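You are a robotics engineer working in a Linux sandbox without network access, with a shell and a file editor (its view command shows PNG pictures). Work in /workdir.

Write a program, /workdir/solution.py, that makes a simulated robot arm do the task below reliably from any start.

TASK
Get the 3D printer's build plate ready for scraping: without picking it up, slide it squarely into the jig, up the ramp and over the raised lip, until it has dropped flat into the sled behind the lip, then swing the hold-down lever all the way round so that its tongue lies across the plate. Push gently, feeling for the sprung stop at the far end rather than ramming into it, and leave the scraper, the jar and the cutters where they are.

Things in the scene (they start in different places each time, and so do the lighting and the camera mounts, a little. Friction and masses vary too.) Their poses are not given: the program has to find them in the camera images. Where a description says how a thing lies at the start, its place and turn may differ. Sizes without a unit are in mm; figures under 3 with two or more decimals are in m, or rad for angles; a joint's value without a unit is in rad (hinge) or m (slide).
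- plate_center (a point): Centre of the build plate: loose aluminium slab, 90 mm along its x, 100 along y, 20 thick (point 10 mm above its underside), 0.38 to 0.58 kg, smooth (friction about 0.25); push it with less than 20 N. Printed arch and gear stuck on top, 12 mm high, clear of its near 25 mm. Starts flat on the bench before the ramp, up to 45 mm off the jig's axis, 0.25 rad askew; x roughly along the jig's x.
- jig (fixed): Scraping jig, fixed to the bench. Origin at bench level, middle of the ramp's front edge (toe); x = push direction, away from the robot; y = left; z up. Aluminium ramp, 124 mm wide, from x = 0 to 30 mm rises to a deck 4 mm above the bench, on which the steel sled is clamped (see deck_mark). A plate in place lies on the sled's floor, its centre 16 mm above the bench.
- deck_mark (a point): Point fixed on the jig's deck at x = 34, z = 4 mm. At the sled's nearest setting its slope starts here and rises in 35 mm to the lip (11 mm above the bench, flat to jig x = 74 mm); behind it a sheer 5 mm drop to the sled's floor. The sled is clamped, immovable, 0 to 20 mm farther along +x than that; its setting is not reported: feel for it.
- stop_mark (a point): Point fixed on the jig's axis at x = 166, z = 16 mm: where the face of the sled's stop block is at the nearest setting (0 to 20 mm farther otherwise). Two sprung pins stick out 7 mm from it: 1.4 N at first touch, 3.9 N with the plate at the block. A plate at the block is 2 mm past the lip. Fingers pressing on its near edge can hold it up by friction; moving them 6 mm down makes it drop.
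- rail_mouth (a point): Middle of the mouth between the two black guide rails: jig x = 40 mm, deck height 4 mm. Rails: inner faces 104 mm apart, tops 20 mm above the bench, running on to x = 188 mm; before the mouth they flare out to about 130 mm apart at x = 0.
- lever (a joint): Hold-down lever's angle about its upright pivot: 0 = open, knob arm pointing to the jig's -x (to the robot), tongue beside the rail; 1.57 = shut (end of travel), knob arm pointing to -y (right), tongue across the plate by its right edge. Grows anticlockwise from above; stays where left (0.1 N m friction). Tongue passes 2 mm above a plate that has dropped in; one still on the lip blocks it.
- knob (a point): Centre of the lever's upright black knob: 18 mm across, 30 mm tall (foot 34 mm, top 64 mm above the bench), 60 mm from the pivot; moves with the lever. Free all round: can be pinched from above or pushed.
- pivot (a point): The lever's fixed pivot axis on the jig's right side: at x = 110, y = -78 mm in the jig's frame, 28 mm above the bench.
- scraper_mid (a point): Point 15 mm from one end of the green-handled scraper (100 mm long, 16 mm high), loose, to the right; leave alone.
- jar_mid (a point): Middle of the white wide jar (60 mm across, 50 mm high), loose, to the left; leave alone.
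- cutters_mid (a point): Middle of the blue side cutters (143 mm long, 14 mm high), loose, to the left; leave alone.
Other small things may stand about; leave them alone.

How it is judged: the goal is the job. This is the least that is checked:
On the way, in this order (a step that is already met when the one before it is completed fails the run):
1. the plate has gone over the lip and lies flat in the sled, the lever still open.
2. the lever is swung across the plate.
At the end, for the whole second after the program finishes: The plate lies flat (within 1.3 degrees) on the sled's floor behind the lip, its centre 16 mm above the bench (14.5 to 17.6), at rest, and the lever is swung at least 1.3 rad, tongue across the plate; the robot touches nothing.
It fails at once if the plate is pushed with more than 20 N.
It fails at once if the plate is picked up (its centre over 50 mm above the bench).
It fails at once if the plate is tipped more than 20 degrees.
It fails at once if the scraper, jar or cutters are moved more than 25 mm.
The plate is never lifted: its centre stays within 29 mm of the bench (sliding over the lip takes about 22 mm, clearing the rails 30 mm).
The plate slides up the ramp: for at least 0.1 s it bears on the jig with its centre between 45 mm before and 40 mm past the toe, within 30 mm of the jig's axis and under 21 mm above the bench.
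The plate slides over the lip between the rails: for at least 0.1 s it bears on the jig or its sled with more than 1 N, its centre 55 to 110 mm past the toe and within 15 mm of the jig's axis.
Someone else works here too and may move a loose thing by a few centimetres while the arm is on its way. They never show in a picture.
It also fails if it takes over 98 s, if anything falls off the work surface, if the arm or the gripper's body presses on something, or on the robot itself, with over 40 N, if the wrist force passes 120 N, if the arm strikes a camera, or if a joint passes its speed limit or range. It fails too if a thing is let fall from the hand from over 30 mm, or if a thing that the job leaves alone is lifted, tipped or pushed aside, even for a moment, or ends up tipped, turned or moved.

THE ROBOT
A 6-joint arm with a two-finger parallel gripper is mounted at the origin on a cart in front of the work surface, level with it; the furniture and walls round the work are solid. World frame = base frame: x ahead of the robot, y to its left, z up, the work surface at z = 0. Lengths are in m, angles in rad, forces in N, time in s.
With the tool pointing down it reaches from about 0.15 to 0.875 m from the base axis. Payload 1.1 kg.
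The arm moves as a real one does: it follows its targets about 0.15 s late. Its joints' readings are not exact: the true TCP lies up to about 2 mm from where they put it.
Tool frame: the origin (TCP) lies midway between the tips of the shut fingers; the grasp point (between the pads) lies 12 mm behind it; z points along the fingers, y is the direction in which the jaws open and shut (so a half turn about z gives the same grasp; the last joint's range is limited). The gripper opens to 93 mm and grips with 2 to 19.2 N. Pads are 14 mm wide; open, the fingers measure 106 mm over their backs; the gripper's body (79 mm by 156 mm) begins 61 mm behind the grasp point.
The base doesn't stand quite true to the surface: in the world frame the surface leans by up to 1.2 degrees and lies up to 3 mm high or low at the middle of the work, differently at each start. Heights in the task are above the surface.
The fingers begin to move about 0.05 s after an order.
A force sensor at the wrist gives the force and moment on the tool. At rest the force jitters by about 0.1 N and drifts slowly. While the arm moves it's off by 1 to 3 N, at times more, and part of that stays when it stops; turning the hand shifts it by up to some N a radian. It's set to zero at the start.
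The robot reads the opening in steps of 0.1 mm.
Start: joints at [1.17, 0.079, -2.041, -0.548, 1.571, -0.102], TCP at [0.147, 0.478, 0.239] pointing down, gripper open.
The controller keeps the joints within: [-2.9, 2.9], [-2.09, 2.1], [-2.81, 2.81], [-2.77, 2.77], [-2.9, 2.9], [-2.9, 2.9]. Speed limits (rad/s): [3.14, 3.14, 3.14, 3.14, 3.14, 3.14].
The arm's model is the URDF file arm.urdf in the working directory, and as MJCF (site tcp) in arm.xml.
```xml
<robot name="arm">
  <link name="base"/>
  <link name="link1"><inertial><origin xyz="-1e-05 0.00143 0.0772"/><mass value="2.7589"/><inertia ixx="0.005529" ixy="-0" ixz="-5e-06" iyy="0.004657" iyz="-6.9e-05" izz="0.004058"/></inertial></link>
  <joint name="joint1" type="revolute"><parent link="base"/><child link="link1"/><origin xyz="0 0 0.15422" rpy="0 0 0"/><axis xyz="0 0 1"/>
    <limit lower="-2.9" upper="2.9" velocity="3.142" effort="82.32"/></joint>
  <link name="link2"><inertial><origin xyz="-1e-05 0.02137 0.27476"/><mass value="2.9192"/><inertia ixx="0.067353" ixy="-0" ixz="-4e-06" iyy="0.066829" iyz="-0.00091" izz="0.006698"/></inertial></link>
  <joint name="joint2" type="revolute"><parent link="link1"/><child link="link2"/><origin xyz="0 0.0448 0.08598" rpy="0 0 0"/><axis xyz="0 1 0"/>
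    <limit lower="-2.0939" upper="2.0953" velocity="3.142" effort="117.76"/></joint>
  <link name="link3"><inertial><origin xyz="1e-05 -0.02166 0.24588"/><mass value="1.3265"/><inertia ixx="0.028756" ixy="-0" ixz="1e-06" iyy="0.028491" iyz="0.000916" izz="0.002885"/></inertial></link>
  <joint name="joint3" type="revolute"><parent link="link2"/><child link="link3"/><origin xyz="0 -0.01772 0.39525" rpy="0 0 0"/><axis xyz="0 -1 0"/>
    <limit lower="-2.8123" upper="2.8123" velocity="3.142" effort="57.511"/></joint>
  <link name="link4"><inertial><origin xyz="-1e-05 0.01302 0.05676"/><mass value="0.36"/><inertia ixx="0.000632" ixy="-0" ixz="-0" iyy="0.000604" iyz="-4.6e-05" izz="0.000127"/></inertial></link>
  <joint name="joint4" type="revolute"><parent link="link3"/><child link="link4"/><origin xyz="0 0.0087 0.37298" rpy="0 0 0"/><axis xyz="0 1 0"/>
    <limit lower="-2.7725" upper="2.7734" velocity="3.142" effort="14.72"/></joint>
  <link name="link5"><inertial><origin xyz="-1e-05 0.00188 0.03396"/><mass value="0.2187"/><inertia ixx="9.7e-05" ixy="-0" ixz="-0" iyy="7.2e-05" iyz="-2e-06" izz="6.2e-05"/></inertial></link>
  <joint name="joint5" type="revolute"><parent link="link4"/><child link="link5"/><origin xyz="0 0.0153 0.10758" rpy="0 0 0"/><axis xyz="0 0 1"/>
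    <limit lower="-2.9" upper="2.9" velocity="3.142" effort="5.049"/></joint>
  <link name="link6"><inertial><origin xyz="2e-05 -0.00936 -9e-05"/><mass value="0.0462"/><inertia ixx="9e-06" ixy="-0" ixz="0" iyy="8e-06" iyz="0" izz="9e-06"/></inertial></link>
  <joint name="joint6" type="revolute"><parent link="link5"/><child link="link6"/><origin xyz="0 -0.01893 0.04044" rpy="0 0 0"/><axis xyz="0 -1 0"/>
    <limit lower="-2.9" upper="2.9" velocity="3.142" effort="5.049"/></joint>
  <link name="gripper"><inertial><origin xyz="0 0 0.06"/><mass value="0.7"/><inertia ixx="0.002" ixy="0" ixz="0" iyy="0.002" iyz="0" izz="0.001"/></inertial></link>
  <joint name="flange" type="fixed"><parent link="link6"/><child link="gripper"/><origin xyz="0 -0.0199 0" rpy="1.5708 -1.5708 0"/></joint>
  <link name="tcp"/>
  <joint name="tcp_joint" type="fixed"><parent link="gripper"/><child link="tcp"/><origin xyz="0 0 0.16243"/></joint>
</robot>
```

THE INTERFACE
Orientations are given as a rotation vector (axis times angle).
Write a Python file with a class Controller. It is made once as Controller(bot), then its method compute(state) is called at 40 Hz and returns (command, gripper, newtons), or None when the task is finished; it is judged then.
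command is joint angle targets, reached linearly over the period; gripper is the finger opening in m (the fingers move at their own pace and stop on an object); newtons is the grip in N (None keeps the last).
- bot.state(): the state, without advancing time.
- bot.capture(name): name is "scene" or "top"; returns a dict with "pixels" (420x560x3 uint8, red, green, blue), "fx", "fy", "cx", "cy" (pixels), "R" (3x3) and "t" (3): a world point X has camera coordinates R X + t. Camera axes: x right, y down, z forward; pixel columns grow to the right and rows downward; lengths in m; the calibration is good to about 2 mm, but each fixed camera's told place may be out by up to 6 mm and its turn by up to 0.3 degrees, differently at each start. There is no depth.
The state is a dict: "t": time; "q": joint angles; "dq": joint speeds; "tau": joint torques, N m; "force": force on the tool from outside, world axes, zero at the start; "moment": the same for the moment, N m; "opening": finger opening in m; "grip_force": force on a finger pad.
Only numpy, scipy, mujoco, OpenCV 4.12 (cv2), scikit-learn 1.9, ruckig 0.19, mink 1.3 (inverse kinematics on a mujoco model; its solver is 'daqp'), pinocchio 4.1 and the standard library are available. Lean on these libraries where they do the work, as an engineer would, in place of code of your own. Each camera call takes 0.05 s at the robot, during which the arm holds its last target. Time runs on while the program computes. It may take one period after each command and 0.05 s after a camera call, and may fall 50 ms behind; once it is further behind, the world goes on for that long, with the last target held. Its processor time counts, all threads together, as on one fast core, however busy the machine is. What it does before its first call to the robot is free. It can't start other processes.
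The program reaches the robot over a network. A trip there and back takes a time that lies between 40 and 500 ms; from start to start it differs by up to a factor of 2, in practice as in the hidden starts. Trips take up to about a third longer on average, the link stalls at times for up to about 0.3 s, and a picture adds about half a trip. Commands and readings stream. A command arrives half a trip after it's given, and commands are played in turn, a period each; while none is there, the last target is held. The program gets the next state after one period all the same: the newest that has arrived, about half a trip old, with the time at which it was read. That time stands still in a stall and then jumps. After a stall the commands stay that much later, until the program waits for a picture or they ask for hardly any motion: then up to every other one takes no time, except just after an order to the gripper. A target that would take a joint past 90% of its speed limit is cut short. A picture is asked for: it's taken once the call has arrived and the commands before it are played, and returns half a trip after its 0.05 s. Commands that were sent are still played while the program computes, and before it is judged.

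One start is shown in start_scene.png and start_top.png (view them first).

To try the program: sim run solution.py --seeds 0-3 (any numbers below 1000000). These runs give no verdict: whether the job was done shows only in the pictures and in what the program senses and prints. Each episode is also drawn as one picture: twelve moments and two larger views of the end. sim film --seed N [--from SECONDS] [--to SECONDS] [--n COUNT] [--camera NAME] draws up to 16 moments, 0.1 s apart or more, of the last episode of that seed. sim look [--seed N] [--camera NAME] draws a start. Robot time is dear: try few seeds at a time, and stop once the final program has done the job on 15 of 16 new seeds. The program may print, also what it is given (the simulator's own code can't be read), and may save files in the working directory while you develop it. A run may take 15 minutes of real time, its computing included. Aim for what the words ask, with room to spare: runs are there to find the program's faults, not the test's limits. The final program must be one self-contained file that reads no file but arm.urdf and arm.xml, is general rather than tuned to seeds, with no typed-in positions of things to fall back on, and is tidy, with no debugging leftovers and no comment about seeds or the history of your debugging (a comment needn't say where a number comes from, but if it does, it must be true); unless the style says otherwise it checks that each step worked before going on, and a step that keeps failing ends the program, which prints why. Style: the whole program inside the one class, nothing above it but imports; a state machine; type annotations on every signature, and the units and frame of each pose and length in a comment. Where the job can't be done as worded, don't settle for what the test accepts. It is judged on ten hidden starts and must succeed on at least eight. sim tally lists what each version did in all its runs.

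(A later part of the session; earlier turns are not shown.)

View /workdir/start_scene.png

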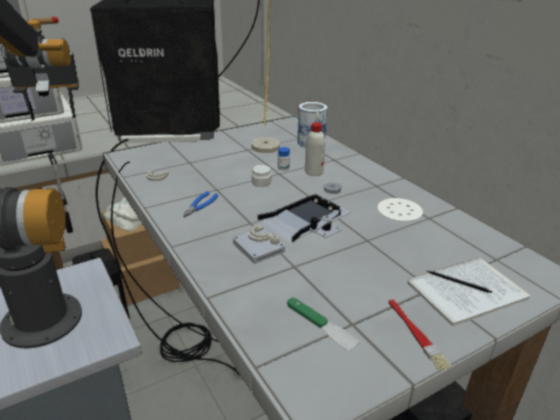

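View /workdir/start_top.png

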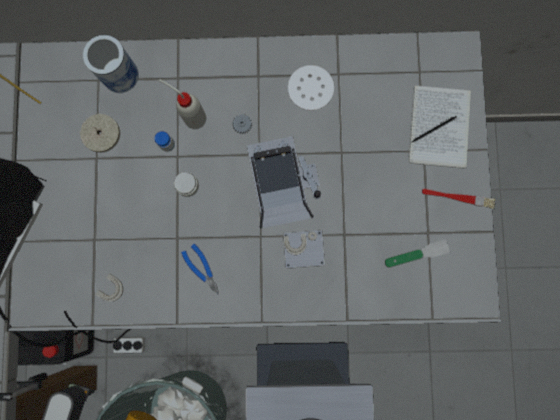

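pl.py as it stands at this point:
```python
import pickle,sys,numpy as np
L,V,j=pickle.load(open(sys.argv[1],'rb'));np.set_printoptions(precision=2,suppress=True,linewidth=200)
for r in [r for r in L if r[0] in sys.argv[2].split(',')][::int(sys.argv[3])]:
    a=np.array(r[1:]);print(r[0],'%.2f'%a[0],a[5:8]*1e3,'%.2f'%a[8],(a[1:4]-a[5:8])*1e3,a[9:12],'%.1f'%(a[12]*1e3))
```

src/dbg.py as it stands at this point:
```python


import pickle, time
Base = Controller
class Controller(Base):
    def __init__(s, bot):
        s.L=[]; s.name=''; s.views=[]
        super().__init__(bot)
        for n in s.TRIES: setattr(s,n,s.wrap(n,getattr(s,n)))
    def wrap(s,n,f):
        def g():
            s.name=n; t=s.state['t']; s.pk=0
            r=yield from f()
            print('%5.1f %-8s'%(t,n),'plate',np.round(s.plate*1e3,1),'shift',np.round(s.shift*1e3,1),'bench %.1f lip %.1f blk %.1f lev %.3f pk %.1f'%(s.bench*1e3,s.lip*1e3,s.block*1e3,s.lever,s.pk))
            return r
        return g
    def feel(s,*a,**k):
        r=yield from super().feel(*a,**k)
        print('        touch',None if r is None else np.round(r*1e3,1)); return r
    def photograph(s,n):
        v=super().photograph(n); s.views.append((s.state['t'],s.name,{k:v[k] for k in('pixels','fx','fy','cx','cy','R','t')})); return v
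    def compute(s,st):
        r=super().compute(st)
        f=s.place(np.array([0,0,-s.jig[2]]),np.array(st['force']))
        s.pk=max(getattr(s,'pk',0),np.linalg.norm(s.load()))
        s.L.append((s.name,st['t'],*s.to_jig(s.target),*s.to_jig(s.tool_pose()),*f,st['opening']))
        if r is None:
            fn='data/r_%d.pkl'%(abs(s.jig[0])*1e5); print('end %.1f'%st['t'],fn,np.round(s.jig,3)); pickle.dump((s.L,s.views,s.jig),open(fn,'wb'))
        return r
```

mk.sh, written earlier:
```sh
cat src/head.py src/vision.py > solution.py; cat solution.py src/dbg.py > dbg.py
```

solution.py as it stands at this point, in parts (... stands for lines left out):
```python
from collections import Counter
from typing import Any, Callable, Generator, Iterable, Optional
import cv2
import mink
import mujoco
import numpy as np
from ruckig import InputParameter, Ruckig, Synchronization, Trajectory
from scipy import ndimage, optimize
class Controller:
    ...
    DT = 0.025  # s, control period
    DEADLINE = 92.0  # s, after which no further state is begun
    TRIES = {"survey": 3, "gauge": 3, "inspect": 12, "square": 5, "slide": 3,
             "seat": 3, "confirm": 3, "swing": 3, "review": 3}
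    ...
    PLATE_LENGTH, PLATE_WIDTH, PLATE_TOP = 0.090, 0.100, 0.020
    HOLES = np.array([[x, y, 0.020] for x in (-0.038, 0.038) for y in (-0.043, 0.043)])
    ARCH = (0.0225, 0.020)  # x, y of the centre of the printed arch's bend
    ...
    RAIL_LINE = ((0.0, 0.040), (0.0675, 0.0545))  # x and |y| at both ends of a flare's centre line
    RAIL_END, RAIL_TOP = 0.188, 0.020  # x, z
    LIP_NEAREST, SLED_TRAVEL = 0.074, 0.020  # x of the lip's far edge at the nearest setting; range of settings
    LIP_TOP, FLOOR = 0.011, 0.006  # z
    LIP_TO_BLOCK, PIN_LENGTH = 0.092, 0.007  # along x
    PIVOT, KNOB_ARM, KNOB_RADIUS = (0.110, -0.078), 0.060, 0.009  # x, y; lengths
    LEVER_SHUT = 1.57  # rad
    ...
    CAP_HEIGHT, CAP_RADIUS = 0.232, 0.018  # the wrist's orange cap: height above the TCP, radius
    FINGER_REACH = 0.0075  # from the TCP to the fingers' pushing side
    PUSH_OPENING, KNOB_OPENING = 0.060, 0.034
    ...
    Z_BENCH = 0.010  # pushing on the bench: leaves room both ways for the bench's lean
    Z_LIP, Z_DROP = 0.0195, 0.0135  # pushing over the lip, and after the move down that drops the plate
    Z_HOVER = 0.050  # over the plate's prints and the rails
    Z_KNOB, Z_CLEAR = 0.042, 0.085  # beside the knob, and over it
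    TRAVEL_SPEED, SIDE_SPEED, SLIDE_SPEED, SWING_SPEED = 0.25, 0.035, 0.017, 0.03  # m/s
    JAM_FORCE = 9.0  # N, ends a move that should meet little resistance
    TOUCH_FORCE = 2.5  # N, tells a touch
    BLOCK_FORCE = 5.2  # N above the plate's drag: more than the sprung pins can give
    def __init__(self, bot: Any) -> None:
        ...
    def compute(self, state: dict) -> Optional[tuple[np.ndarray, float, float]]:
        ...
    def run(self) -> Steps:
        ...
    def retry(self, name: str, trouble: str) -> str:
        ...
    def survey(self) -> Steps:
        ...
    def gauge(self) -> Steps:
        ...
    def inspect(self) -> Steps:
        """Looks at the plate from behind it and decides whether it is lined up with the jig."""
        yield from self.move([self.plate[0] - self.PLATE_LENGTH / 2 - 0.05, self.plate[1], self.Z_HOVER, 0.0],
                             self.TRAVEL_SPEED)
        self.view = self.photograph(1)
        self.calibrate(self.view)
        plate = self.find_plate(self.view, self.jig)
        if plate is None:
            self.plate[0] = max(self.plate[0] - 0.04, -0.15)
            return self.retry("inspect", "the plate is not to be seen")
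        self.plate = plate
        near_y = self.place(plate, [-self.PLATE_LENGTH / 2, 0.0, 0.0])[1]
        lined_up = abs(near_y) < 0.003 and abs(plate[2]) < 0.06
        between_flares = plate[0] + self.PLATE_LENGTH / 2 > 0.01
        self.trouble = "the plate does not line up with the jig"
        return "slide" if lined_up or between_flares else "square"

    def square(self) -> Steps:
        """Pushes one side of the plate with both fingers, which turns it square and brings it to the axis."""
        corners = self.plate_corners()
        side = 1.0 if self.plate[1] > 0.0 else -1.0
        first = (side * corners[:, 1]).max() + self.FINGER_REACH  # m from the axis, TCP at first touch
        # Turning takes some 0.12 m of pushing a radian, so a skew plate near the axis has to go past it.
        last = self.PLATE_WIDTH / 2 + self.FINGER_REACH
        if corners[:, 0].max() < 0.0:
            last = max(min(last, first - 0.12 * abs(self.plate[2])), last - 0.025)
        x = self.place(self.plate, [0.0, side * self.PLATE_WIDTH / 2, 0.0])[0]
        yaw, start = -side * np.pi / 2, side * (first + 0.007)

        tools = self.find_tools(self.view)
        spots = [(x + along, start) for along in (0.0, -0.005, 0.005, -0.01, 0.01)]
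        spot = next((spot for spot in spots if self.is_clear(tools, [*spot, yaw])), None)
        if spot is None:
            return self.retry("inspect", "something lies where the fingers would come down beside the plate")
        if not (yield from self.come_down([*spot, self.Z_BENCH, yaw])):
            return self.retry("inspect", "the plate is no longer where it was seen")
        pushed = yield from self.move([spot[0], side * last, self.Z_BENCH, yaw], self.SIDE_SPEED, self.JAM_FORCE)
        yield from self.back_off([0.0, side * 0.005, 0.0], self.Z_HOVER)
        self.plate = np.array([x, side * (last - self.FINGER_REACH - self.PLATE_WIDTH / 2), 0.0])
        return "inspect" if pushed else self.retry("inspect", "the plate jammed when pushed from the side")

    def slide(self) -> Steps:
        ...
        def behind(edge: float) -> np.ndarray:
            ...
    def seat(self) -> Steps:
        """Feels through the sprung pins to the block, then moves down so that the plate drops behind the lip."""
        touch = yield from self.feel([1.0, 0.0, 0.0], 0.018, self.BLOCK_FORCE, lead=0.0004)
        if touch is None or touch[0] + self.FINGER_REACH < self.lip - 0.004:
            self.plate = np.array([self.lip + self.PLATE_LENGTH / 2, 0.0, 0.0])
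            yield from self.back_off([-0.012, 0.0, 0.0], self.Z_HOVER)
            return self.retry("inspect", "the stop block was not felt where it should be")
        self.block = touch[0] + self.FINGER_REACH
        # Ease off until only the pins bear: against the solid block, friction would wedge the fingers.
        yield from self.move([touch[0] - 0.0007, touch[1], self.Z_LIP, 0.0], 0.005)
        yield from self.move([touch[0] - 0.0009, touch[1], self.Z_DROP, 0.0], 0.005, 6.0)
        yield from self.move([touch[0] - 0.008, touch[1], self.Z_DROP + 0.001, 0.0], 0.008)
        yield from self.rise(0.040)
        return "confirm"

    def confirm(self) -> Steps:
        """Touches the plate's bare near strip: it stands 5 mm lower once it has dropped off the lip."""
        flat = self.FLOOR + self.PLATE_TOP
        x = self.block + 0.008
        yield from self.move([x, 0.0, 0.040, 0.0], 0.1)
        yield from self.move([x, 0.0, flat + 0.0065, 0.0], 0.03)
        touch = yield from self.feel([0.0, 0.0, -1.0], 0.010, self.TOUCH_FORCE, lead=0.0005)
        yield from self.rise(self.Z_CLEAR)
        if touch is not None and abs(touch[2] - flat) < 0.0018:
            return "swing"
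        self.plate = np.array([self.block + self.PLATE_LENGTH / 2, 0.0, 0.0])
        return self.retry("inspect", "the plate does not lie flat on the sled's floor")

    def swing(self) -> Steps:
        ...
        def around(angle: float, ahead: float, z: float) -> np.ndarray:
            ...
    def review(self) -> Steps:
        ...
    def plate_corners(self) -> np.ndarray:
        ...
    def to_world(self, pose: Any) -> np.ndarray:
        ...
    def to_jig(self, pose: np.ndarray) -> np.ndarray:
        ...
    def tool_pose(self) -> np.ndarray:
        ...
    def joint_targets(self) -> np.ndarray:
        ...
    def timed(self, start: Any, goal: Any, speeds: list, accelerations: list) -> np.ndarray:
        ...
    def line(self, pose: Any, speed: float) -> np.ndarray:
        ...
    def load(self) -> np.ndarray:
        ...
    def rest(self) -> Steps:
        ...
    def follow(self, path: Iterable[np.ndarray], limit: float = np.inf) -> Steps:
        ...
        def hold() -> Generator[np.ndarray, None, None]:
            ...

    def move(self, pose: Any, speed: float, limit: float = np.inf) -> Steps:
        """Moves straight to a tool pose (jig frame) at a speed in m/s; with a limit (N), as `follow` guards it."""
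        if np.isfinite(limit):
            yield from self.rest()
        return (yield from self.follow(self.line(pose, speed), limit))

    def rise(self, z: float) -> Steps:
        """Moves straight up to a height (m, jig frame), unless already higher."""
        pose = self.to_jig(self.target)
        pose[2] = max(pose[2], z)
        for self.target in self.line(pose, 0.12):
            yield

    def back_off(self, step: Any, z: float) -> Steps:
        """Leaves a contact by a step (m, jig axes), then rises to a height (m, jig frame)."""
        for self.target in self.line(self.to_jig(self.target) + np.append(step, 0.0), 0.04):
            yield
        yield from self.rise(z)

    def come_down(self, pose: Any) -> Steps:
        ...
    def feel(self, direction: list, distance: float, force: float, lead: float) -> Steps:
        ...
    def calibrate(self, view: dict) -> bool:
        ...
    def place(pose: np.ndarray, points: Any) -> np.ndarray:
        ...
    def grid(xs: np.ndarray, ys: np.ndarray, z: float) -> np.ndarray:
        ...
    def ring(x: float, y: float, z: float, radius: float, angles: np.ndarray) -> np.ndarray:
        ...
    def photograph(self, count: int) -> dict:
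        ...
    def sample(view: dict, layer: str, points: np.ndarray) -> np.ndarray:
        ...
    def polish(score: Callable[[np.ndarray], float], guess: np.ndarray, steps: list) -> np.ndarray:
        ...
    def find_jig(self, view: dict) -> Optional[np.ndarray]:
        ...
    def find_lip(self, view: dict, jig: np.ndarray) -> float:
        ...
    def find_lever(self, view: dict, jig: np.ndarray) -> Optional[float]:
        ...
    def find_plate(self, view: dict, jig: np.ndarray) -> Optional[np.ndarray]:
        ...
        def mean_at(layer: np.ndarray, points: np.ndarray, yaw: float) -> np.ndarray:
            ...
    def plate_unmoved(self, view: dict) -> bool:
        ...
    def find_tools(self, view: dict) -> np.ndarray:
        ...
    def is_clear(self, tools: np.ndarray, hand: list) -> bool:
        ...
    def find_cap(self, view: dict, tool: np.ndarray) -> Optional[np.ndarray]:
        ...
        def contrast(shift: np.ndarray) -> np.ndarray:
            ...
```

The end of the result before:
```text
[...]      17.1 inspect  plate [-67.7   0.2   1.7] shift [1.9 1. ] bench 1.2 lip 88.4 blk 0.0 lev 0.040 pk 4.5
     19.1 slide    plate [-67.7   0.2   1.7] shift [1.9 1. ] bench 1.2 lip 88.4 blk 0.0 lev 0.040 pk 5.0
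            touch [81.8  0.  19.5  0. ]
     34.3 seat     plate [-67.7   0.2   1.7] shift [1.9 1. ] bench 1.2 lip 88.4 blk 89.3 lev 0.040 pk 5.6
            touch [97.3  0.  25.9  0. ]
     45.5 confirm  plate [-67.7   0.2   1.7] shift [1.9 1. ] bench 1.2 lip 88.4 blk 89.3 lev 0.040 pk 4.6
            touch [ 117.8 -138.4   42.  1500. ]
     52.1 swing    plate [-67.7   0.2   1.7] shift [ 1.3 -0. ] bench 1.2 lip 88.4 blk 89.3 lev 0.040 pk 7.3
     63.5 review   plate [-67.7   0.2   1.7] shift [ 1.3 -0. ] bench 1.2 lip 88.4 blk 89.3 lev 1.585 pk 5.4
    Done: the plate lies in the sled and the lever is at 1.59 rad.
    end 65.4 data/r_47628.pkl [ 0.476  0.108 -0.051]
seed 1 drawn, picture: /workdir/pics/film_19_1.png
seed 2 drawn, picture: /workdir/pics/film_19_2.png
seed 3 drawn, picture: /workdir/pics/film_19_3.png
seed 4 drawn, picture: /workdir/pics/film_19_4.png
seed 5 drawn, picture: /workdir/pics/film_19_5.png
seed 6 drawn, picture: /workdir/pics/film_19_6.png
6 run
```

```bash
cd /workdir; python pl.py data/r_55805.pkl seat 10 | tail -32;  python pl.py data/r_51637.pkl seat 14; cat > df.py <<'E'
import pickle,sys,numpy as np,cv2
T=[]
for f in sys.argv[1:]:
    L,V,j=pickle.load(open(f,'rb'));a=V[0][2]['pixels'].astype('f4');b=V[-1][2]['pixels'].astype('f4')
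    T.append(np.clip(128+(b-a)*1.5,0,255)[20:340,40:520].astype('u1'))
    A=np.array([r[1:] for r in L]);F=np.linalg.norm(A[:,9:12],axis=1);print(f,L[F.argmax()][0],F.max(), 'slide Fy range %.1f Fx range %.1f'%tuple(np.ptp(np.array([r[10:12] for r in L if r[0]=='slide' and r[8]<21]),axis=0)[::-1]))
while len(T)%4: T.append(T[0]*0)
cv2.imwrite('z.png',np.vstack([np.hstack(T[i:i+4]) for i in range(0,len(T),4)])[...,::-1])
E
python df.py data/r_*.pkl
```

View /workdir/z.png

```text
seat 56.15 [71.54  0.05 19.57] 0.00 [ 0.48 -0.05 -0.07] [-5.   -1.13 -1.51] 60.0
seat 56.40 [72.01  0.06 19.58] 0.00 [ 0.39 -0.06 -0.08] [-4.44 -1.19 -1.51] 60.0
seat 56.65 [72.29  0.14 19.59] 0.00 [ 0.46 -0.14 -0.09] [-6.06 -1.08 -0.46] 60.0
seat 56.90 [72.73  0.11 19.58] 0.00 [ 0.46 -0.11 -0.08] [-6.26 -0.93 -0.39] 60.0
seat 57.14 [73.16  0.11 19.57] 0.00 [ 0.46 -0.11 -0.07] [-6.49 -1.03  0.08] 60.0
seat 57.40 [73.59  0.11 19.57] 0.00 [ 0.46 -0.11 -0.07] [-6.66 -1.14  0.44] 60.0
seat 57.66 [73.77  0.11 19.54] 0.00 [-0.57 -0.11 -0.04] [-8.76 -1.48  2.09] 60.0
seat 57.90 [73.76  0.12 19.53] 0.00 [-0.66 -0.12 -0.03] [-8.76 -1.51  2.26] 60.0
seat 58.14 [73.76  0.11 19.54] 0.00 [-0.66 -0.11 -0.04] [-8.37 -1.27  2.11] 60.0
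seat 58.38 [73.76  0.11 19.53] 0.00 [-0.66 -0.11 -0.03] [-8.31 -1.3   2.16] 60.0
seat 58.64 [73.75  0.11 19.53] 0.00 [-0.66 -0.11 -0.03] [-8.23 -1.24  2.06] 60.0
seat 58.89 [73.76  0.11 19.54] 0.00 [-0.66 -0.11 -0.04] [-8.23 -1.42  2.05] 60.0
seat 59.15 [73.76  0.1  19.54] 0.00 [-0.66 -0.1  -0.04] [-8.37 -1.29  1.95] 60.0
seat 59.40 [73.75  0.11 19.53] 0.00 [-0.66 -0.11 -0.03] [-8.25 -1.3   1.99] 60.0
seat 59.65 [73.76  0.11 19.54] 0.00 [-0.68 -0.11 -0.63] [-8.29 -1.42  1.99] 60.0
seat 59.90 [73.77  0.12 19.54] 0.00 [-0.73 -0.12 -1.87] [-8.77 -1.42  1.86] 60.0
seat 60.15 [73.82  0.2  18.97] 0.00 [-0.82 -0.2  -2.55] [-11.72  -1.29   5.16] 60.0
seat 60.39 [73.8   0.26 17.75] 0.00 [-0.84 -0.26 -2.59] [-10.5   -0.92   4.62] 60.0
seat 60.64 [73.78  0.25 16.48] 0.00 [-0.87 -0.25 -2.56] [-9.58 -0.84  4.32] 60.0
seat 60.90 [73.76  0.23 15.17] 0.00 [-0.86 -0.23 -1.67] [-8.78 -0.79  3.8 ] 60.0
seat 61.15 [73.75  0.23 14.63] 0.00 [-0.85 -0.23 -1.13] [-8.67 -0.97  3.72] 60.0
seat 61.40 [73.76  0.22 14.63] 0.00 [-0.86 -0.22 -1.13] [-8.72 -1.09  3.67] 60.0
seat 61.65 [73.75  0.23 14.63] 0.00 [-0.85 -0.23 -1.13] [-8.69 -1.1   3.76] 60.0
seat 61.89 [73.76  0.23 14.63] 0.00 [-0.86 -0.23 -1.13] [-8.65 -0.92  3.7 ] 60.0
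seat 62.13 [73.75  0.22 14.63] 0.00 [-0.86 -0.22 -1.13] [-8.78 -1.09  3.78] 60.0
seat 62.39 [73.76  0.23 14.64] 0.00 [-1.14 -0.23 -1.1 ] [-8.72 -1.06  3.74] 60.0
seat 62.65 [73.75  0.23 14.64] 0.00 [-3.17 -0.23 -0.82] [-8.45 -1.    3.51] 60.0
seat 62.90 [72.11 -0.23 13.75] -0.00 [-3.56  0.23  0.37] [-3.21 -0.4   0.67] 60.0
seat 63.08 [70.46 -0.76 14.11] -0.00 [-3.94  0.76  0.29] [-1.36 -0.66  0.1 ] 60.0
seat 63.41 [67.23 -0.42 14.4 ] -0.00 [-1.43  0.42  0.1 ] [-1.18 -1.1  -0.18] 60.0
seat 63.65 [65.95 -0.07 14.55] -0.00 [-0.15  0.07  2.64] [-1.1  -1.03  0.04] 60.0
seat 63.90 [65.62 -0.06 17.39] -0.00 [ 0.18  0.06 19.61] [-1.66 -0.52 -0.4 ] 60.0
seat 43.70 [77.59 -0.02 19.48] -0.00 [0.51 0.02 0.02] [-0.93  3.63 -0.31] 60.0
seat 44.05 [78.07 -0.   19.5 ] -0.00 [ 0.43  0.   -0.  ] [-0.88  3.51 -0.42] 60.0
seat 44.40 [78.53  0.07 19.51] 0.00 [ 0.45 -0.07 -0.01] [-1.03  3.45 -0.46] 60.0
seat 44.75 [79.09 -0.02 19.5 ] 0.00 [0.45 0.02 0.  ] [-0.97  3.65 -0.21] 60.0
seat 45.10 [79.67 -0.01 19.49] -0.00 [0.45 0.01 0.01] [-1.02  3.62 -0.29] 60.0
seat 45.46 [80.25 -0.   19.5 ] -0.00 [0.45 0.   0.  ] [-1.19  3.41 -0.27] 60.0
seat 45.81 [80.7   0.   19.44] 0.00 [ 0.45 -0.    0.06] [-1.97  3.19  0.56] 60.0
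seat 46.16 [81.05 -0.01 19.4 ] 0.00 [0.45 0.01 0.1 ] [-2.74  2.97  0.53] 60.0
seat 46.51 [81.45 -0.01 19.38] 0.00 [0.45 0.01 0.12] [-2.83  3.08  0.27] 60.0
seat 46.84 [81.84 -0.01 19.37] 0.00 [0.45 0.01 0.13] [-2.7   3.06  0.03] 60.0
seat 47.20 [82.24 -0.01 19.36] 0.00 [0.45 0.01 0.14] [-2.9   2.88 -0.29] 60.0
seat 47.55 [82.56 -0.02 19.35] 0.00 [0.45 0.02 0.15] [-3.04  2.8  -0.79] 60.0
seat 47.89 [82.92 -0.01 19.35] 0.00 [0.45 0.01 0.15] [-3.14  2.96 -1.02] 60.0
seat 48.25 [83.36 -0.01 19.41] 0.00 [0.45 0.01 0.09] [-3.21  2.85 -1.43] 60.0
seat 48.60 [83.8   0.   19.42] 0.00 [ 0.45 -0.    0.08] [-3.26  3.09 -1.35] 60.0
seat 48.94 [84.26  0.01 19.43] 0.00 [ 0.45 -0.01  0.07] [-3.3   3.18 -1.5 ] 60.0
seat 49.30 [84.76  0.02 19.48] 0.00 [ 0.45 -0.02  0.02] [-3.45  3.19 -1.33] 60.0
seat 49.65 [85.35  0.02 19.53] 0.00 [ 0.45 -0.02 -0.03] [-3.28  3.14 -1.37] 60.0
seat 50.00 [86.17  0.1  19.83] 0.00 [ 0.45 -0.1  -0.33] [-3.96  3.51 -0.05] 60.0
seat 50.35 [86.84  0.19 19.77] 0.00 [ 0.45 -0.19 -0.27] [-4.89  3.21  1.37] 60.0
seat 50.70 [87.6   0.15 19.73] 0.00 [ 0.45 -0.15 -0.23] [-5.22  3.56  2.1 ] 60.0
seat 51.05 [87.78  0.15 19.51] 0.00 [-0.67 -0.15 -0.01] [-6.82  3.21  3.22] 60.0
seat 51.41 [87.78  0.15 19.51] 0.00 [-0.66 -0.15 -0.01] [-6.22  3.29  3.09] 60.0
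seat 51.74 [87.77  0.15 19.51] 0.00 [-0.66 -0.15 -0.01] [-6.22  3.29  2.87] 60.0
seat 52.09 [87.78  0.15 19.52] 0.00 [-0.66 -0.15 -0.02] [-6.26  3.28  2.99] 60.0
seat 52.45 [87.77  0.15 19.5 ] 0.00 [-0.65 -0.15 -0.  ] [-6.3   3.33  3.05] 60.0
seat 52.80 [87.78  0.14 19.51] 0.00 [-0.66 -0.14 -0.01] [-6.09  3.27  3.1 ] 60.0
seat 53.14 [87.78  0.15 19.51] 0.00 [-0.71 -0.15 -1.6 ] [-6.44  3.31  2.84] 60.0
seat 53.50 [87.76  0.2  18.21] 0.00 [-0.75 -0.2  -2.05] [-6.45  3.39  3.34] 60.0
seat 53.84 [87.72  0.19 16.49] 0.00 [-0.77 -0.19 -2.08] [-6.01  3.5   2.9 ] 60.0
seat 54.21 [87.68  0.17 14.65] 0.00 [-0.77 -0.17 -1.15] [-5.05  3.57  2.27] 60.0
seat 54.55 [87.68  0.17 14.12] 0.00 [-0.77 -0.17 -0.62] [-5.45  3.4   2.73] 60.0
seat 54.90 [87.68  0.17 14.11] 0.00 [-0.76 -0.17 -0.61] [-5.55  3.32  2.73] 60.0
seat 55.24 [87.68  0.17 14.11] 0.00 [-0.76 -0.17 -0.61] [-5.55  3.37  2.78] 60.0
seat 55.59 [87.68  0.17 14.12] 0.00 [-0.76 -0.17 -0.62] [-5.49  3.45  2.71] 60.0
seat 55.96 [87.65  0.16 14.11] 0.00 [-3.05 -0.16 -0.28] [-4.22  3.55  2.24] 60.0
seat 56.29 [84.99 -0.5  13.56] -0.00 [-3.24  0.5   0.67] [ 0.09  3.4  -0.15] 60.0
seat 56.65 [82.47 -0.77 14.21] -0.00 [-2.66  0.77  0.29] [ 0.19  3.31 -0.01] 60.0
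seat 57.01 [80.02 -0.06 14.52] -0.00 [-0.2   0.06  0.78] [ 0.21  3.36 -0.08] 60.0
seat 57.34 [79.58 -0.05 18.67] -0.00 [ 0.24  0.05 20.39] [-0.07  3.35 -0.43] 60.0
data/r_47628.pkl swing 8.206542212917887 slide Fy range 1.0 Fx range 3.1
data/r_49185.pkl square 10.879260236796746 slide Fy range 1.0 Fx range 3.8
data/r_51637.pkl gauge 9.513701252936897 slide Fy range 1.2 Fx range 2.9
data/r_51668.pkl swing 8.685222466447142 slide Fy range 1.1 Fx range 3.5
data/r_54583.pkl seat 11.953996323405951 slide Fy range 1.1 Fx range 3.1
data/r_55573.pkl gauge 10.176160874198164 slide Fy range 1.0 Fx range 3.3
data/r_55805.pkl seat 12.872721030132587 slide Fy range 1.3 Fx range 4.0
```

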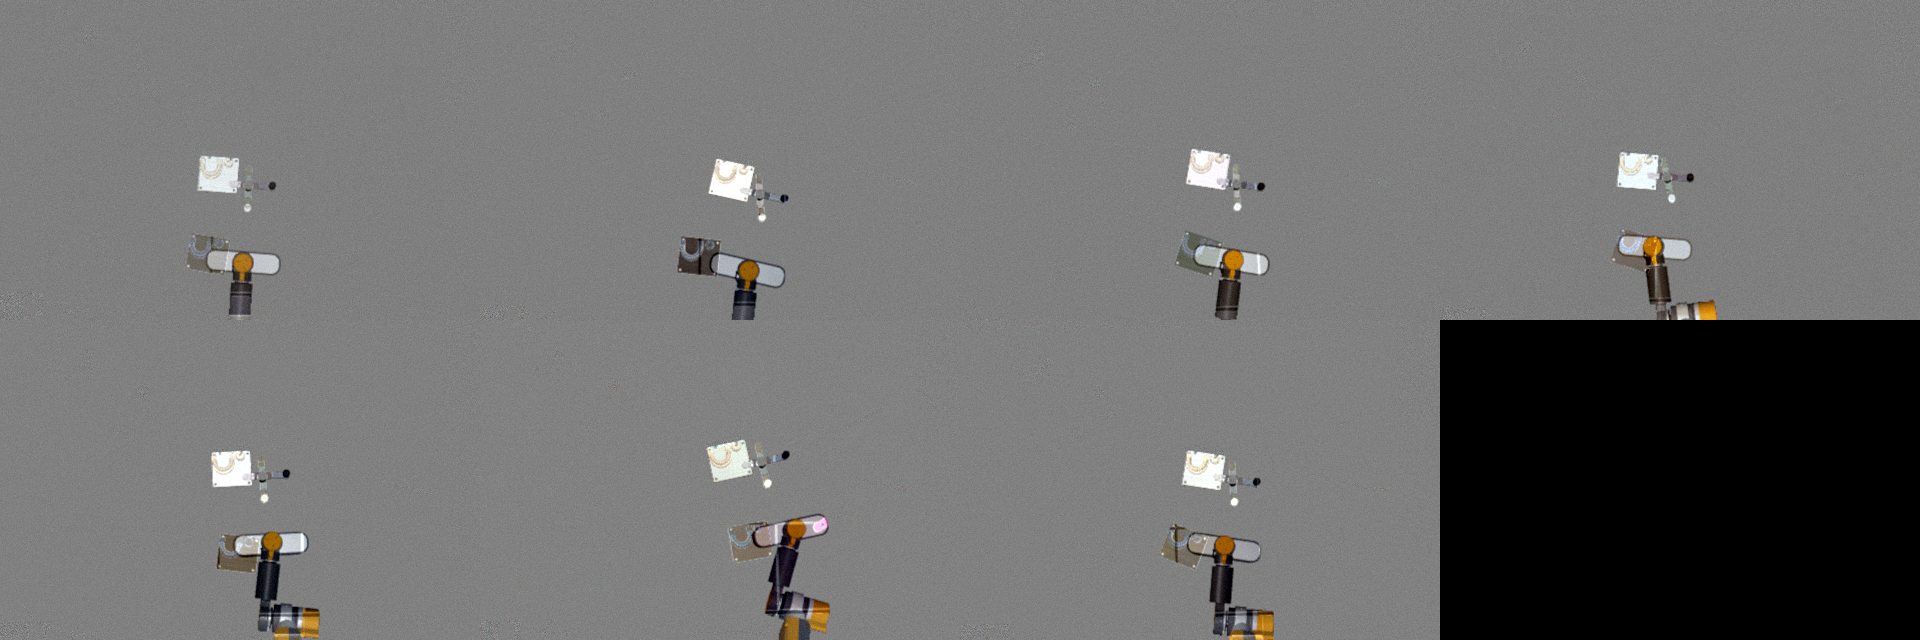

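```bash
cd /workdir; python - <<'E'
s=open('src/head.py').read()
def rep(a,b):
    global s
    assert s.count(a)==1,a
    s=s.replace(a,b)
a=s.index("        # Ease off until");b=s.index("        yield from self.rise(0.040)")
s=s[:a]+'''        # Ease off while moving down, or friction wedges the fingers against the solid block.
        for back, z, speed in ((0.0008, self.Z_LIP, 0.005), (0.0028, self.Z_DROP, 0.004), (0.009, self.Z_DROP + 0.001, 0.008)):
            yield from self.glide([touch[0] - back, touch[1], z, 0.0], speed)
'''+s[b:]
rep('''        for self.target in self.line(pose, 0.12):
            yield
''','''        yield from self.glide(pose, 0.12)
''')
rep('''        for self.target in self.line(self.to_jig(self.target) + np.append(step, 0.0), 0.04):
            yield
''','''        yield from self.glide(self.to_jig(self.target) + np.append(step, 0.0), 0.04)
''')
rep('''    def rise(self''','''    def glide(self, pose: Any, speed: float) -> Steps:
        """Commands a straight move to a tool pose (jig frame) at a speed in m/s, without waiting for the arm."""
        for self.target in self.line(pose, speed):
            yield

    def rise(self''')
rep("abs(near_y) < 0.003 and abs(plate[2]) < 0.06","abs(near_y) < 0.0035 and abs(plate[2]) < 0.08")
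rep("some 0.12 m of pushing a radian, so a skew plate near the axis has to go past it.","some 0.17 m of pushing a radian, so a very skew plate near the axis has to go past it.")
rep("first - 0.12 * abs(self.plate[2])","first - 0.17 * (abs(self.plate[2]) - 0.06)")
rep("        yield from self.move([x, 0.0, 0.040, 0.0], 0.1)\n","        yield from self.glide([x, 0.0, 0.040, 0.0], 0.1)\n")
open('src/head.py','w').write(s)
E
sh mk.sh; rm data/r_*; sim run dbg.py --seeds 2-3;  sim run dbg.py --seeds 7-10
```

```text
seed 2: ran (73.45 s, 0.07 s of it while the program computed)
  peaks (forces smoothed over 0.04 s; joint_speed as a share of its limit): {'wrist_N': 8.53, 'joint_speed': 0.58}
  printed:
      0.0 survey   plate [0. 0. 0.] shift [0. 0.] bench 0.0 lip 80.4 blk 0.0 lev 0.200 pk 0.0
            touch [76.4  0.   9.2 -0. ]
      0.0 gauge    plate [-90.   0.   0.] shift [-6.4 -1.4] bench -1.8 lip 80.4 blk 0.0 lev 0.200 pk 7.8
      9.4 inspect  plate [ -76.8   21.3 -222.9] shift [-3.4 -2. ] bench -1.8 lip 80.4 blk 0.0 lev 0.200 pk 1.2
     11.3 square   plate [-65.7   0.    0. ] shift [-3.4 -2. ] bench -1.8 lip 80.4 blk 0.0 lev 0.200 pk 2.9
     18.0 inspect  plate [-70.2  -1.3 -86.6] shift [-4.  -1.6] bench -1.8 lip 80.4 blk 0.0 lev 0.200 pk 2.4
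     20.0 square   plate [-74.5  -0.    0. ] shift [-4.  -1.6] bench -1.8 lip 80.4 blk 0.0 lev 0.200 pk 3.2
     26.0 inspect  plate [-71.3   0.3 -53.3] shift [-4.  -2.2] bench -1.8 lip 80.4 blk 0.0 lev 0.200 pk 2.6
     28.0 slide    plate [-71.3   0.3 -53.3] shift [-4.  -2.2] bench -1.8 lip 80.4 blk 0.0 lev 0.200 pk 3.5
            touch [73.7 -0.  19.5  0. ]
     43.5 seat     plate [-71.3   0.3 -53.3] shift [-4.  -2.2] bench -1.8 lip 80.4 blk 81.2 lev 0.200 pk 8.0
            touch [89.2  0.  26.2  0. ]
     52.8 confirm  plate [-71.3   0.3 -53.3] shift [-4.  -2.2] bench -1.8 lip 80.4 blk 81.2 lev 0.200 pk 4.2
            touch [ 118.4 -138.4   42.  1500. ]
     58.6 swing    plate [-71.3   0.3 -53.3] shift [-4.8 -1.2] bench -1.8 lip 80.4 blk 81.2 lev 0.200 pk 7.3
     70.1 review   plate [-71.3   0.3 -53.3] shift [-4.8 -1.2] bench -1.8 lip 80.4 blk 81.2 lev 1.570 pk 3.7
    Done: the plate lies in the sled and the lever is at 1.57 rad.
    end 71.9 data/r_55805.pkl [ 0.558  0.064 -0.18 ]
seed 3: ran (76.52 s, 0.07 s of it while the program computed)
  peaks (forces smoothed over 0.04 s; joint_speed as a share of its limit): {'wrist_N': 9.57, 'joint_speed': 0.56}
  printed:
      0.0 survey   plate [0. 0. 0.] shift [0. 0.] bench 0.0 lip 89.8 blk 0.0 lev 0.035 pk 0.0
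            touch [85.8  0.   8.3  0. ]
      0.0 gauge    plate [-90.   0.   0.] shift [-2.3  3.4] bench -2.7 lip 89.8 blk 0.0 lev 0.035 pk 8.2
      9.8 inspect  plate [ -83.6   -6.2 -162.8] shift [0.5 3.8] bench -2.7 lip 89.8 blk 0.0 lev 0.035 pk 1.5
     11.7 square   plate [-91.7   4.6   0. ] shift [0.5 3.8] bench -2.7 lip 89.8 blk 0.0 lev 0.035 pk 1.9
     18.3 inspect  plate [-86.8   4.2 -79.5] shift [0.1 3.5] bench -2.7 lip 89.8 blk 0.0 lev 0.035 pk 2.5
     20.2 square   plate [-82.8   0.    0. ] shift [0.1 3.5] bench -2.7 lip 89.8 blk 0.0 lev 0.035 pk 2.2
     26.2 inspect  plate [-84.6  -1.2 -19.5] shift [0.2 4. ] bench -2.7 lip 89.8 blk 0.0 lev 0.035 pk 2.1
     28.1 slide    plate [-84.6  -1.2 -19.5] shift [0.2 4. ] bench -2.7 lip 89.8 blk 0.0 lev 0.035 pk 2.6
            touch [83.9  0.  19.5  0. ]
     44.6 seat     plate [-84.6  -1.2 -19.5] shift [0.2 4. ] bench -2.7 lip 89.8 blk 91.4 lev 0.035 pk 9.8
            touch [99.4  0.  26.6  0. ]
     55.1 confirm  plate [-84.6  -1.2 -19.5] shift [0.2 4. ] bench -2.7 lip 89.8 blk 91.4 lev 0.035 pk 4.2
            touch [ 118.4 -138.4   42.  1500. ]
     60.8 swing    plate [-84.6  -1.2 -19.5] shift [-0.9  3.6] bench -2.7 lip 89.8 blk 91.4 lev 0.035 pk 6.2
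     73.1 review   plate [-84.6  -1.2 -19.5] shift [-0.9  3.6] bench -2.7 lip 89.8 blk 91.4 lev 1.565 pk 4.4
    Done: the plate lies in the sled and the lever is at 1.57 rad.
    end 75.0 data/r_54583.pkl [0.546 0.069 0.038]
seed 2 drawn, picture: /workdir/pics/film_21_2.png
seed 3 drawn, picture: /workdir/pics/film_21_3.png
2 run
seed 7: ran (66.35 s, 0.05 s of it while the program computed)
  peaks (forces smoothed over 0.04 s; joint_speed as a share of its limit): {'wrist_N': 8.96, 'joint_speed': 0.57}
  printed:
      0.0 survey   plate [0. 0. 0.] shift [0. 0.] bench 0.0 lip 90.6 blk 0.0 lev 0.145 pk 0.0
            touch [86.6 -0.  11.5 -0. ]
      0.0 gauge    plate [-90.   0.   0.] shift [1. 0.] bench 0.5 lip 90.6 blk 0.0 lev 0.145 pk 7.8
      9.6 inspect  plate [-81.1  32.9 159.8] shift [2.5 1.2] bench 0.5 lip 90.6 blk 0.0 lev 0.145 pk 1.4
     11.6 square   plate [-89.   0.   0.] shift [2.5 1.2] bench 0.5 lip 90.6 blk 0.0 lev 0.145 pk 3.0
     18.7 inspect  plate [-85.9   0.5   2.2] shift [2.4 1.4] bench 0.5 lip 90.6 blk 0.0 lev 0.145 pk 3.1
     20.5 slide    plate [-85.9   0.5   2.2] shift [2.4 1.4] bench 0.5 lip 90.6 blk 0.0 lev 0.145 pk 2.9
            touch [83.7 -0.  19.5  0. ]
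     37.0 seat     plate [-85.9   0.5   2.2] shift [2.4 1.4] bench 0.5 lip 90.6 blk 91.2 lev 0.145 pk 7.2
            touch [99.2  0.  26.2  0. ]
     46.1 confirm  plate [-85.9   0.5   2.2] shift [2.4 1.4] bench 0.5 lip 90.6 blk 91.2 lev 0.145 pk 4.3
            touch [ 116.7 -138.4   42.  1500. ]
     51.9 swing    plate [-85.9   0.5   2.2] shift [1.8 0.2] bench 0.5 lip 90.6 blk 91.2 lev 0.145 pk 7.8
     62.9 review   plate [-85.9   0.5   2.2] shift [1.8 0.2] bench 0.5 lip 90.6 blk 91.2 lev 1.560 pk 4.3
    Done: the plate lies in the sled and the lever is at 1.56 rad.
    end 64.8 data/r_50201.pkl [ 0.502  0.055 -0.117]
seed 8: ran (68.64 s, 0.07 s of it while the program computed)
  peaks (forces smoothed over 0.04 s; joint_speed as a share of its limit): {'wrist_N': 8.71, 'joint_speed': 0.55}
  printed:
      0.0 survey   plate [0. 0. 0.] shift [0. 0.] bench 0.0 lip 77.6 blk 0.0 lev 0.145 pk 0.0
            touch [73.6  0.   8.5  0. ]
      0.0 gauge    plate [-90.   0.   0.] shift [-1.3  3. ] bench -2.5 lip 77.6 blk 0.0 lev 0.145 pk 8.7
     10.1 inspect  plate [-73.  -10.2 -62.7] shift [1.2 3.1] bench -2.5 lip 77.6 blk 0.0 lev 0.145 pk 1.4
     12.3 square   plate [-76.1  -0.    0. ] shift [1.2 3.1] bench -2.5 lip 77.6 blk 0.0 lev 0.145 pk 5.7
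     18.6 inspect  plate [-74.8  -1.8  -6. ] shift [1.  2.6] bench -2.5 lip 77.6 blk 0.0 lev 0.145 pk 5.8
     20.5 slide    plate [-74.8  -1.8  -6. ] shift [1.  2.6] bench -2.5 lip 77.6 blk 0.0 lev 0.145 pk 6.2
            touch [71.6  0.  19.5  0. ]
     35.9 seat     plate [-74.8  -1.8  -6. ] shift [1.  2.6] bench -2.5 lip 77.6 blk 79.1 lev 0.145 pk 7.7
            touch [87.1  0.  26.1  0. ]
     46.0 confirm  plate [-74.8  -1.8  -6. ] shift [1.  2.6] bench -2.5 lip 77.6 blk 79.1 lev 0.145 pk 4.8
            touch [ 120.4 -138.4   42.  1500. ]
     52.0 swing    plate [-74.8  -1.8  -6. ] shift [-0.5  3.3] bench -2.5 lip 77.6 blk 79.1 lev 0.145 pk 6.1
     65.2 review   plate [-74.8  -1.8  -6. ] shift [-0.5  3.3] bench -2.5 lip 77.6 blk 79.1 lev 1.600 pk 7.3
    Done: the plate lies in the sled and the lever is at 1.60 rad.
    end 67.1 data/r_53658.pkl [0.537 0.069 0.125]
seed 9: ran (65.24 s, 0.06 s of it while the program computed)
  peaks (forces smoothed over 0.04 s; joint_speed as a share of its limit): {'wrist_N': 9.33, 'joint_speed': 0.61}
  printed:
      0.0 survey   plate [0. 0. 0.] shift [0. 0.] bench 0.0 lip 75.8 blk 0.0 lev 0.130 pk 0.0
            touch [71.8  0.   8.2  0. ]
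      0.0 gauge    plate [-90.   0.   0.] shift [-6.6 -2.3] bench -2.8 lip 75.8 blk 0.0 lev 0.130 pk 9.3
      9.1 inspect  plate [-75.1  37.7 203.6] shift [-4.8 -2.8] bench -2.8 lip 75.8 blk 0.0 lev 0.130 pk 1.6
     10.9 square   plate [-85.2   0.    0. ] shift [-4.8 -2.8] bench -2.8 lip 75.8 blk 0.0 lev 0.130 pk 3.4
     18.0 inspect  plate [-83.8  -0.6  -2.1] shift [-5.  -2.6] bench -2.8 lip 75.8 blk 0.0 lev 0.130 pk 3.1
     19.9 slide    plate [-83.8  -0.6  -2.1] shift [-5.  -2.6] bench -2.8 lip 75.8 blk 0.0 lev 0.130 pk 4.0
            touch [69.7  0.  19.5  0. ]
     35.4 seat     plate [-83.8  -0.6  -2.1] shift [-5.  -2.6] bench -2.8 lip 75.8 blk 77.2 lev 0.130 pk 8.9
            touch [85.2 -0.  26.1  0. ]
     44.5 confirm  plate [-83.8  -0.6  -2.1] shift [-5.  -2.6] bench -2.8 lip 75.8 blk 77.2 lev 0.130 pk 4.1
            touch [ 119.8 -138.4   42.  1500. ]
     49.9 swing    plate [-83.8  -0.6  -2.1] shift [-5.9 -1.8] bench -2.8 lip 75.8 blk 77.2 lev 0.130 pk 6.3
     62.0 review   plate [-83.8  -0.6  -2.1] shift [-5.9 -1.8] bench -2.8 lip 75.8 blk 77.2 lev 1.595 pk 3.7
    Done: the plate lies in the sled and the lever is at 1.60 rad.
    end 63.7 data/r_51549.pkl [0.515 0.04  0.12 ]
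seed 10: ran (71.78 s, 0.05 s of it while the program computed)
  peaks (forces smoothed over 0.04 s; joint_speed as a share of its limit): {'wrist_N': 7.54, 'joint_speed': 0.6}
  printed:
      0.0 survey   plate [0. 0. 0.] shift [0. 0.] bench 0.0 lip 83.2 blk 0.0 lev 0.295 pk 0.0
            touch [79.2 -0.  10.2 -0. ]
      0.0 gauge    plate [-90.   0.   0.] shift [-0.8 -1.1] bench -0.8 lip 83.2 blk 0.0 lev 0.295 pk 6.7
     10.7 inspect  plate [-77.  -32.2 174.2] shift [ 0.6 -1.9] bench -0.8 lip 83.2 blk 0.0 lev 0.295 pk 1.6
     12.9 square   plate [-68.3  -0.    0. ] shift [ 0.6 -1.9] bench -0.8 lip 83.2 blk 0.0 lev 0.295 pk 2.4
     20.0 inspect  plate [-68.1   0.1 -11.8] shift [ 0.2 -2.1] bench -0.8 lip 83.2 blk 0.0 lev 0.295 pk 3.0
     21.9 slide    plate [-68.1   0.1 -11.8] shift [ 0.2 -2.1] bench -0.8 lip 83.2 blk 0.0 lev 0.295 pk 3.2
            touch [78.  -0.  19.5  0. ]
     37.1 seat     plate [-68.1   0.1 -11.8] shift [ 0.2 -2.1] bench -0.8 lip 83.2 blk 85.5 lev 0.295 pk 5.6
            touch [93.5  0.  25.7  0. ]
     49.3 confirm  plate [-68.1   0.1 -11.8] shift [ 0.2 -2.1] bench -0.8 lip 83.2 blk 85.5 lev 0.295 pk 4.5
            touch [ 119.8 -138.4   42.  1500. ]
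     55.6 swing    plate [-68.1   0.1 -11.8] shift [-0.  -1.4] bench -0.8 lip 83.2 blk 85.5 lev 0.295 pk 6.1
     68.3 review   plate [-68.1   0.1 -11.8] shift [-0.  -1.4] bench -0.8 lip 83.2 blk 85.5 lev 1.585 pk 5.9
    Done: the plate lies in the sled and the lever is at 1.59 rad.
    end 70.2 data/r_53552.pkl [ 0.536  0.033 -0.155]
seed 7 drawn, picture: /workdir/pics/film_25_7.png
seed 8 drawn, picture: /workdir/pics/film_25_8.png
seed 9 drawn, picture: /workdir/pics/film_25_9.png
seed 10 drawn, picture: /workdir/pics/film_25_10.png
4 run
```

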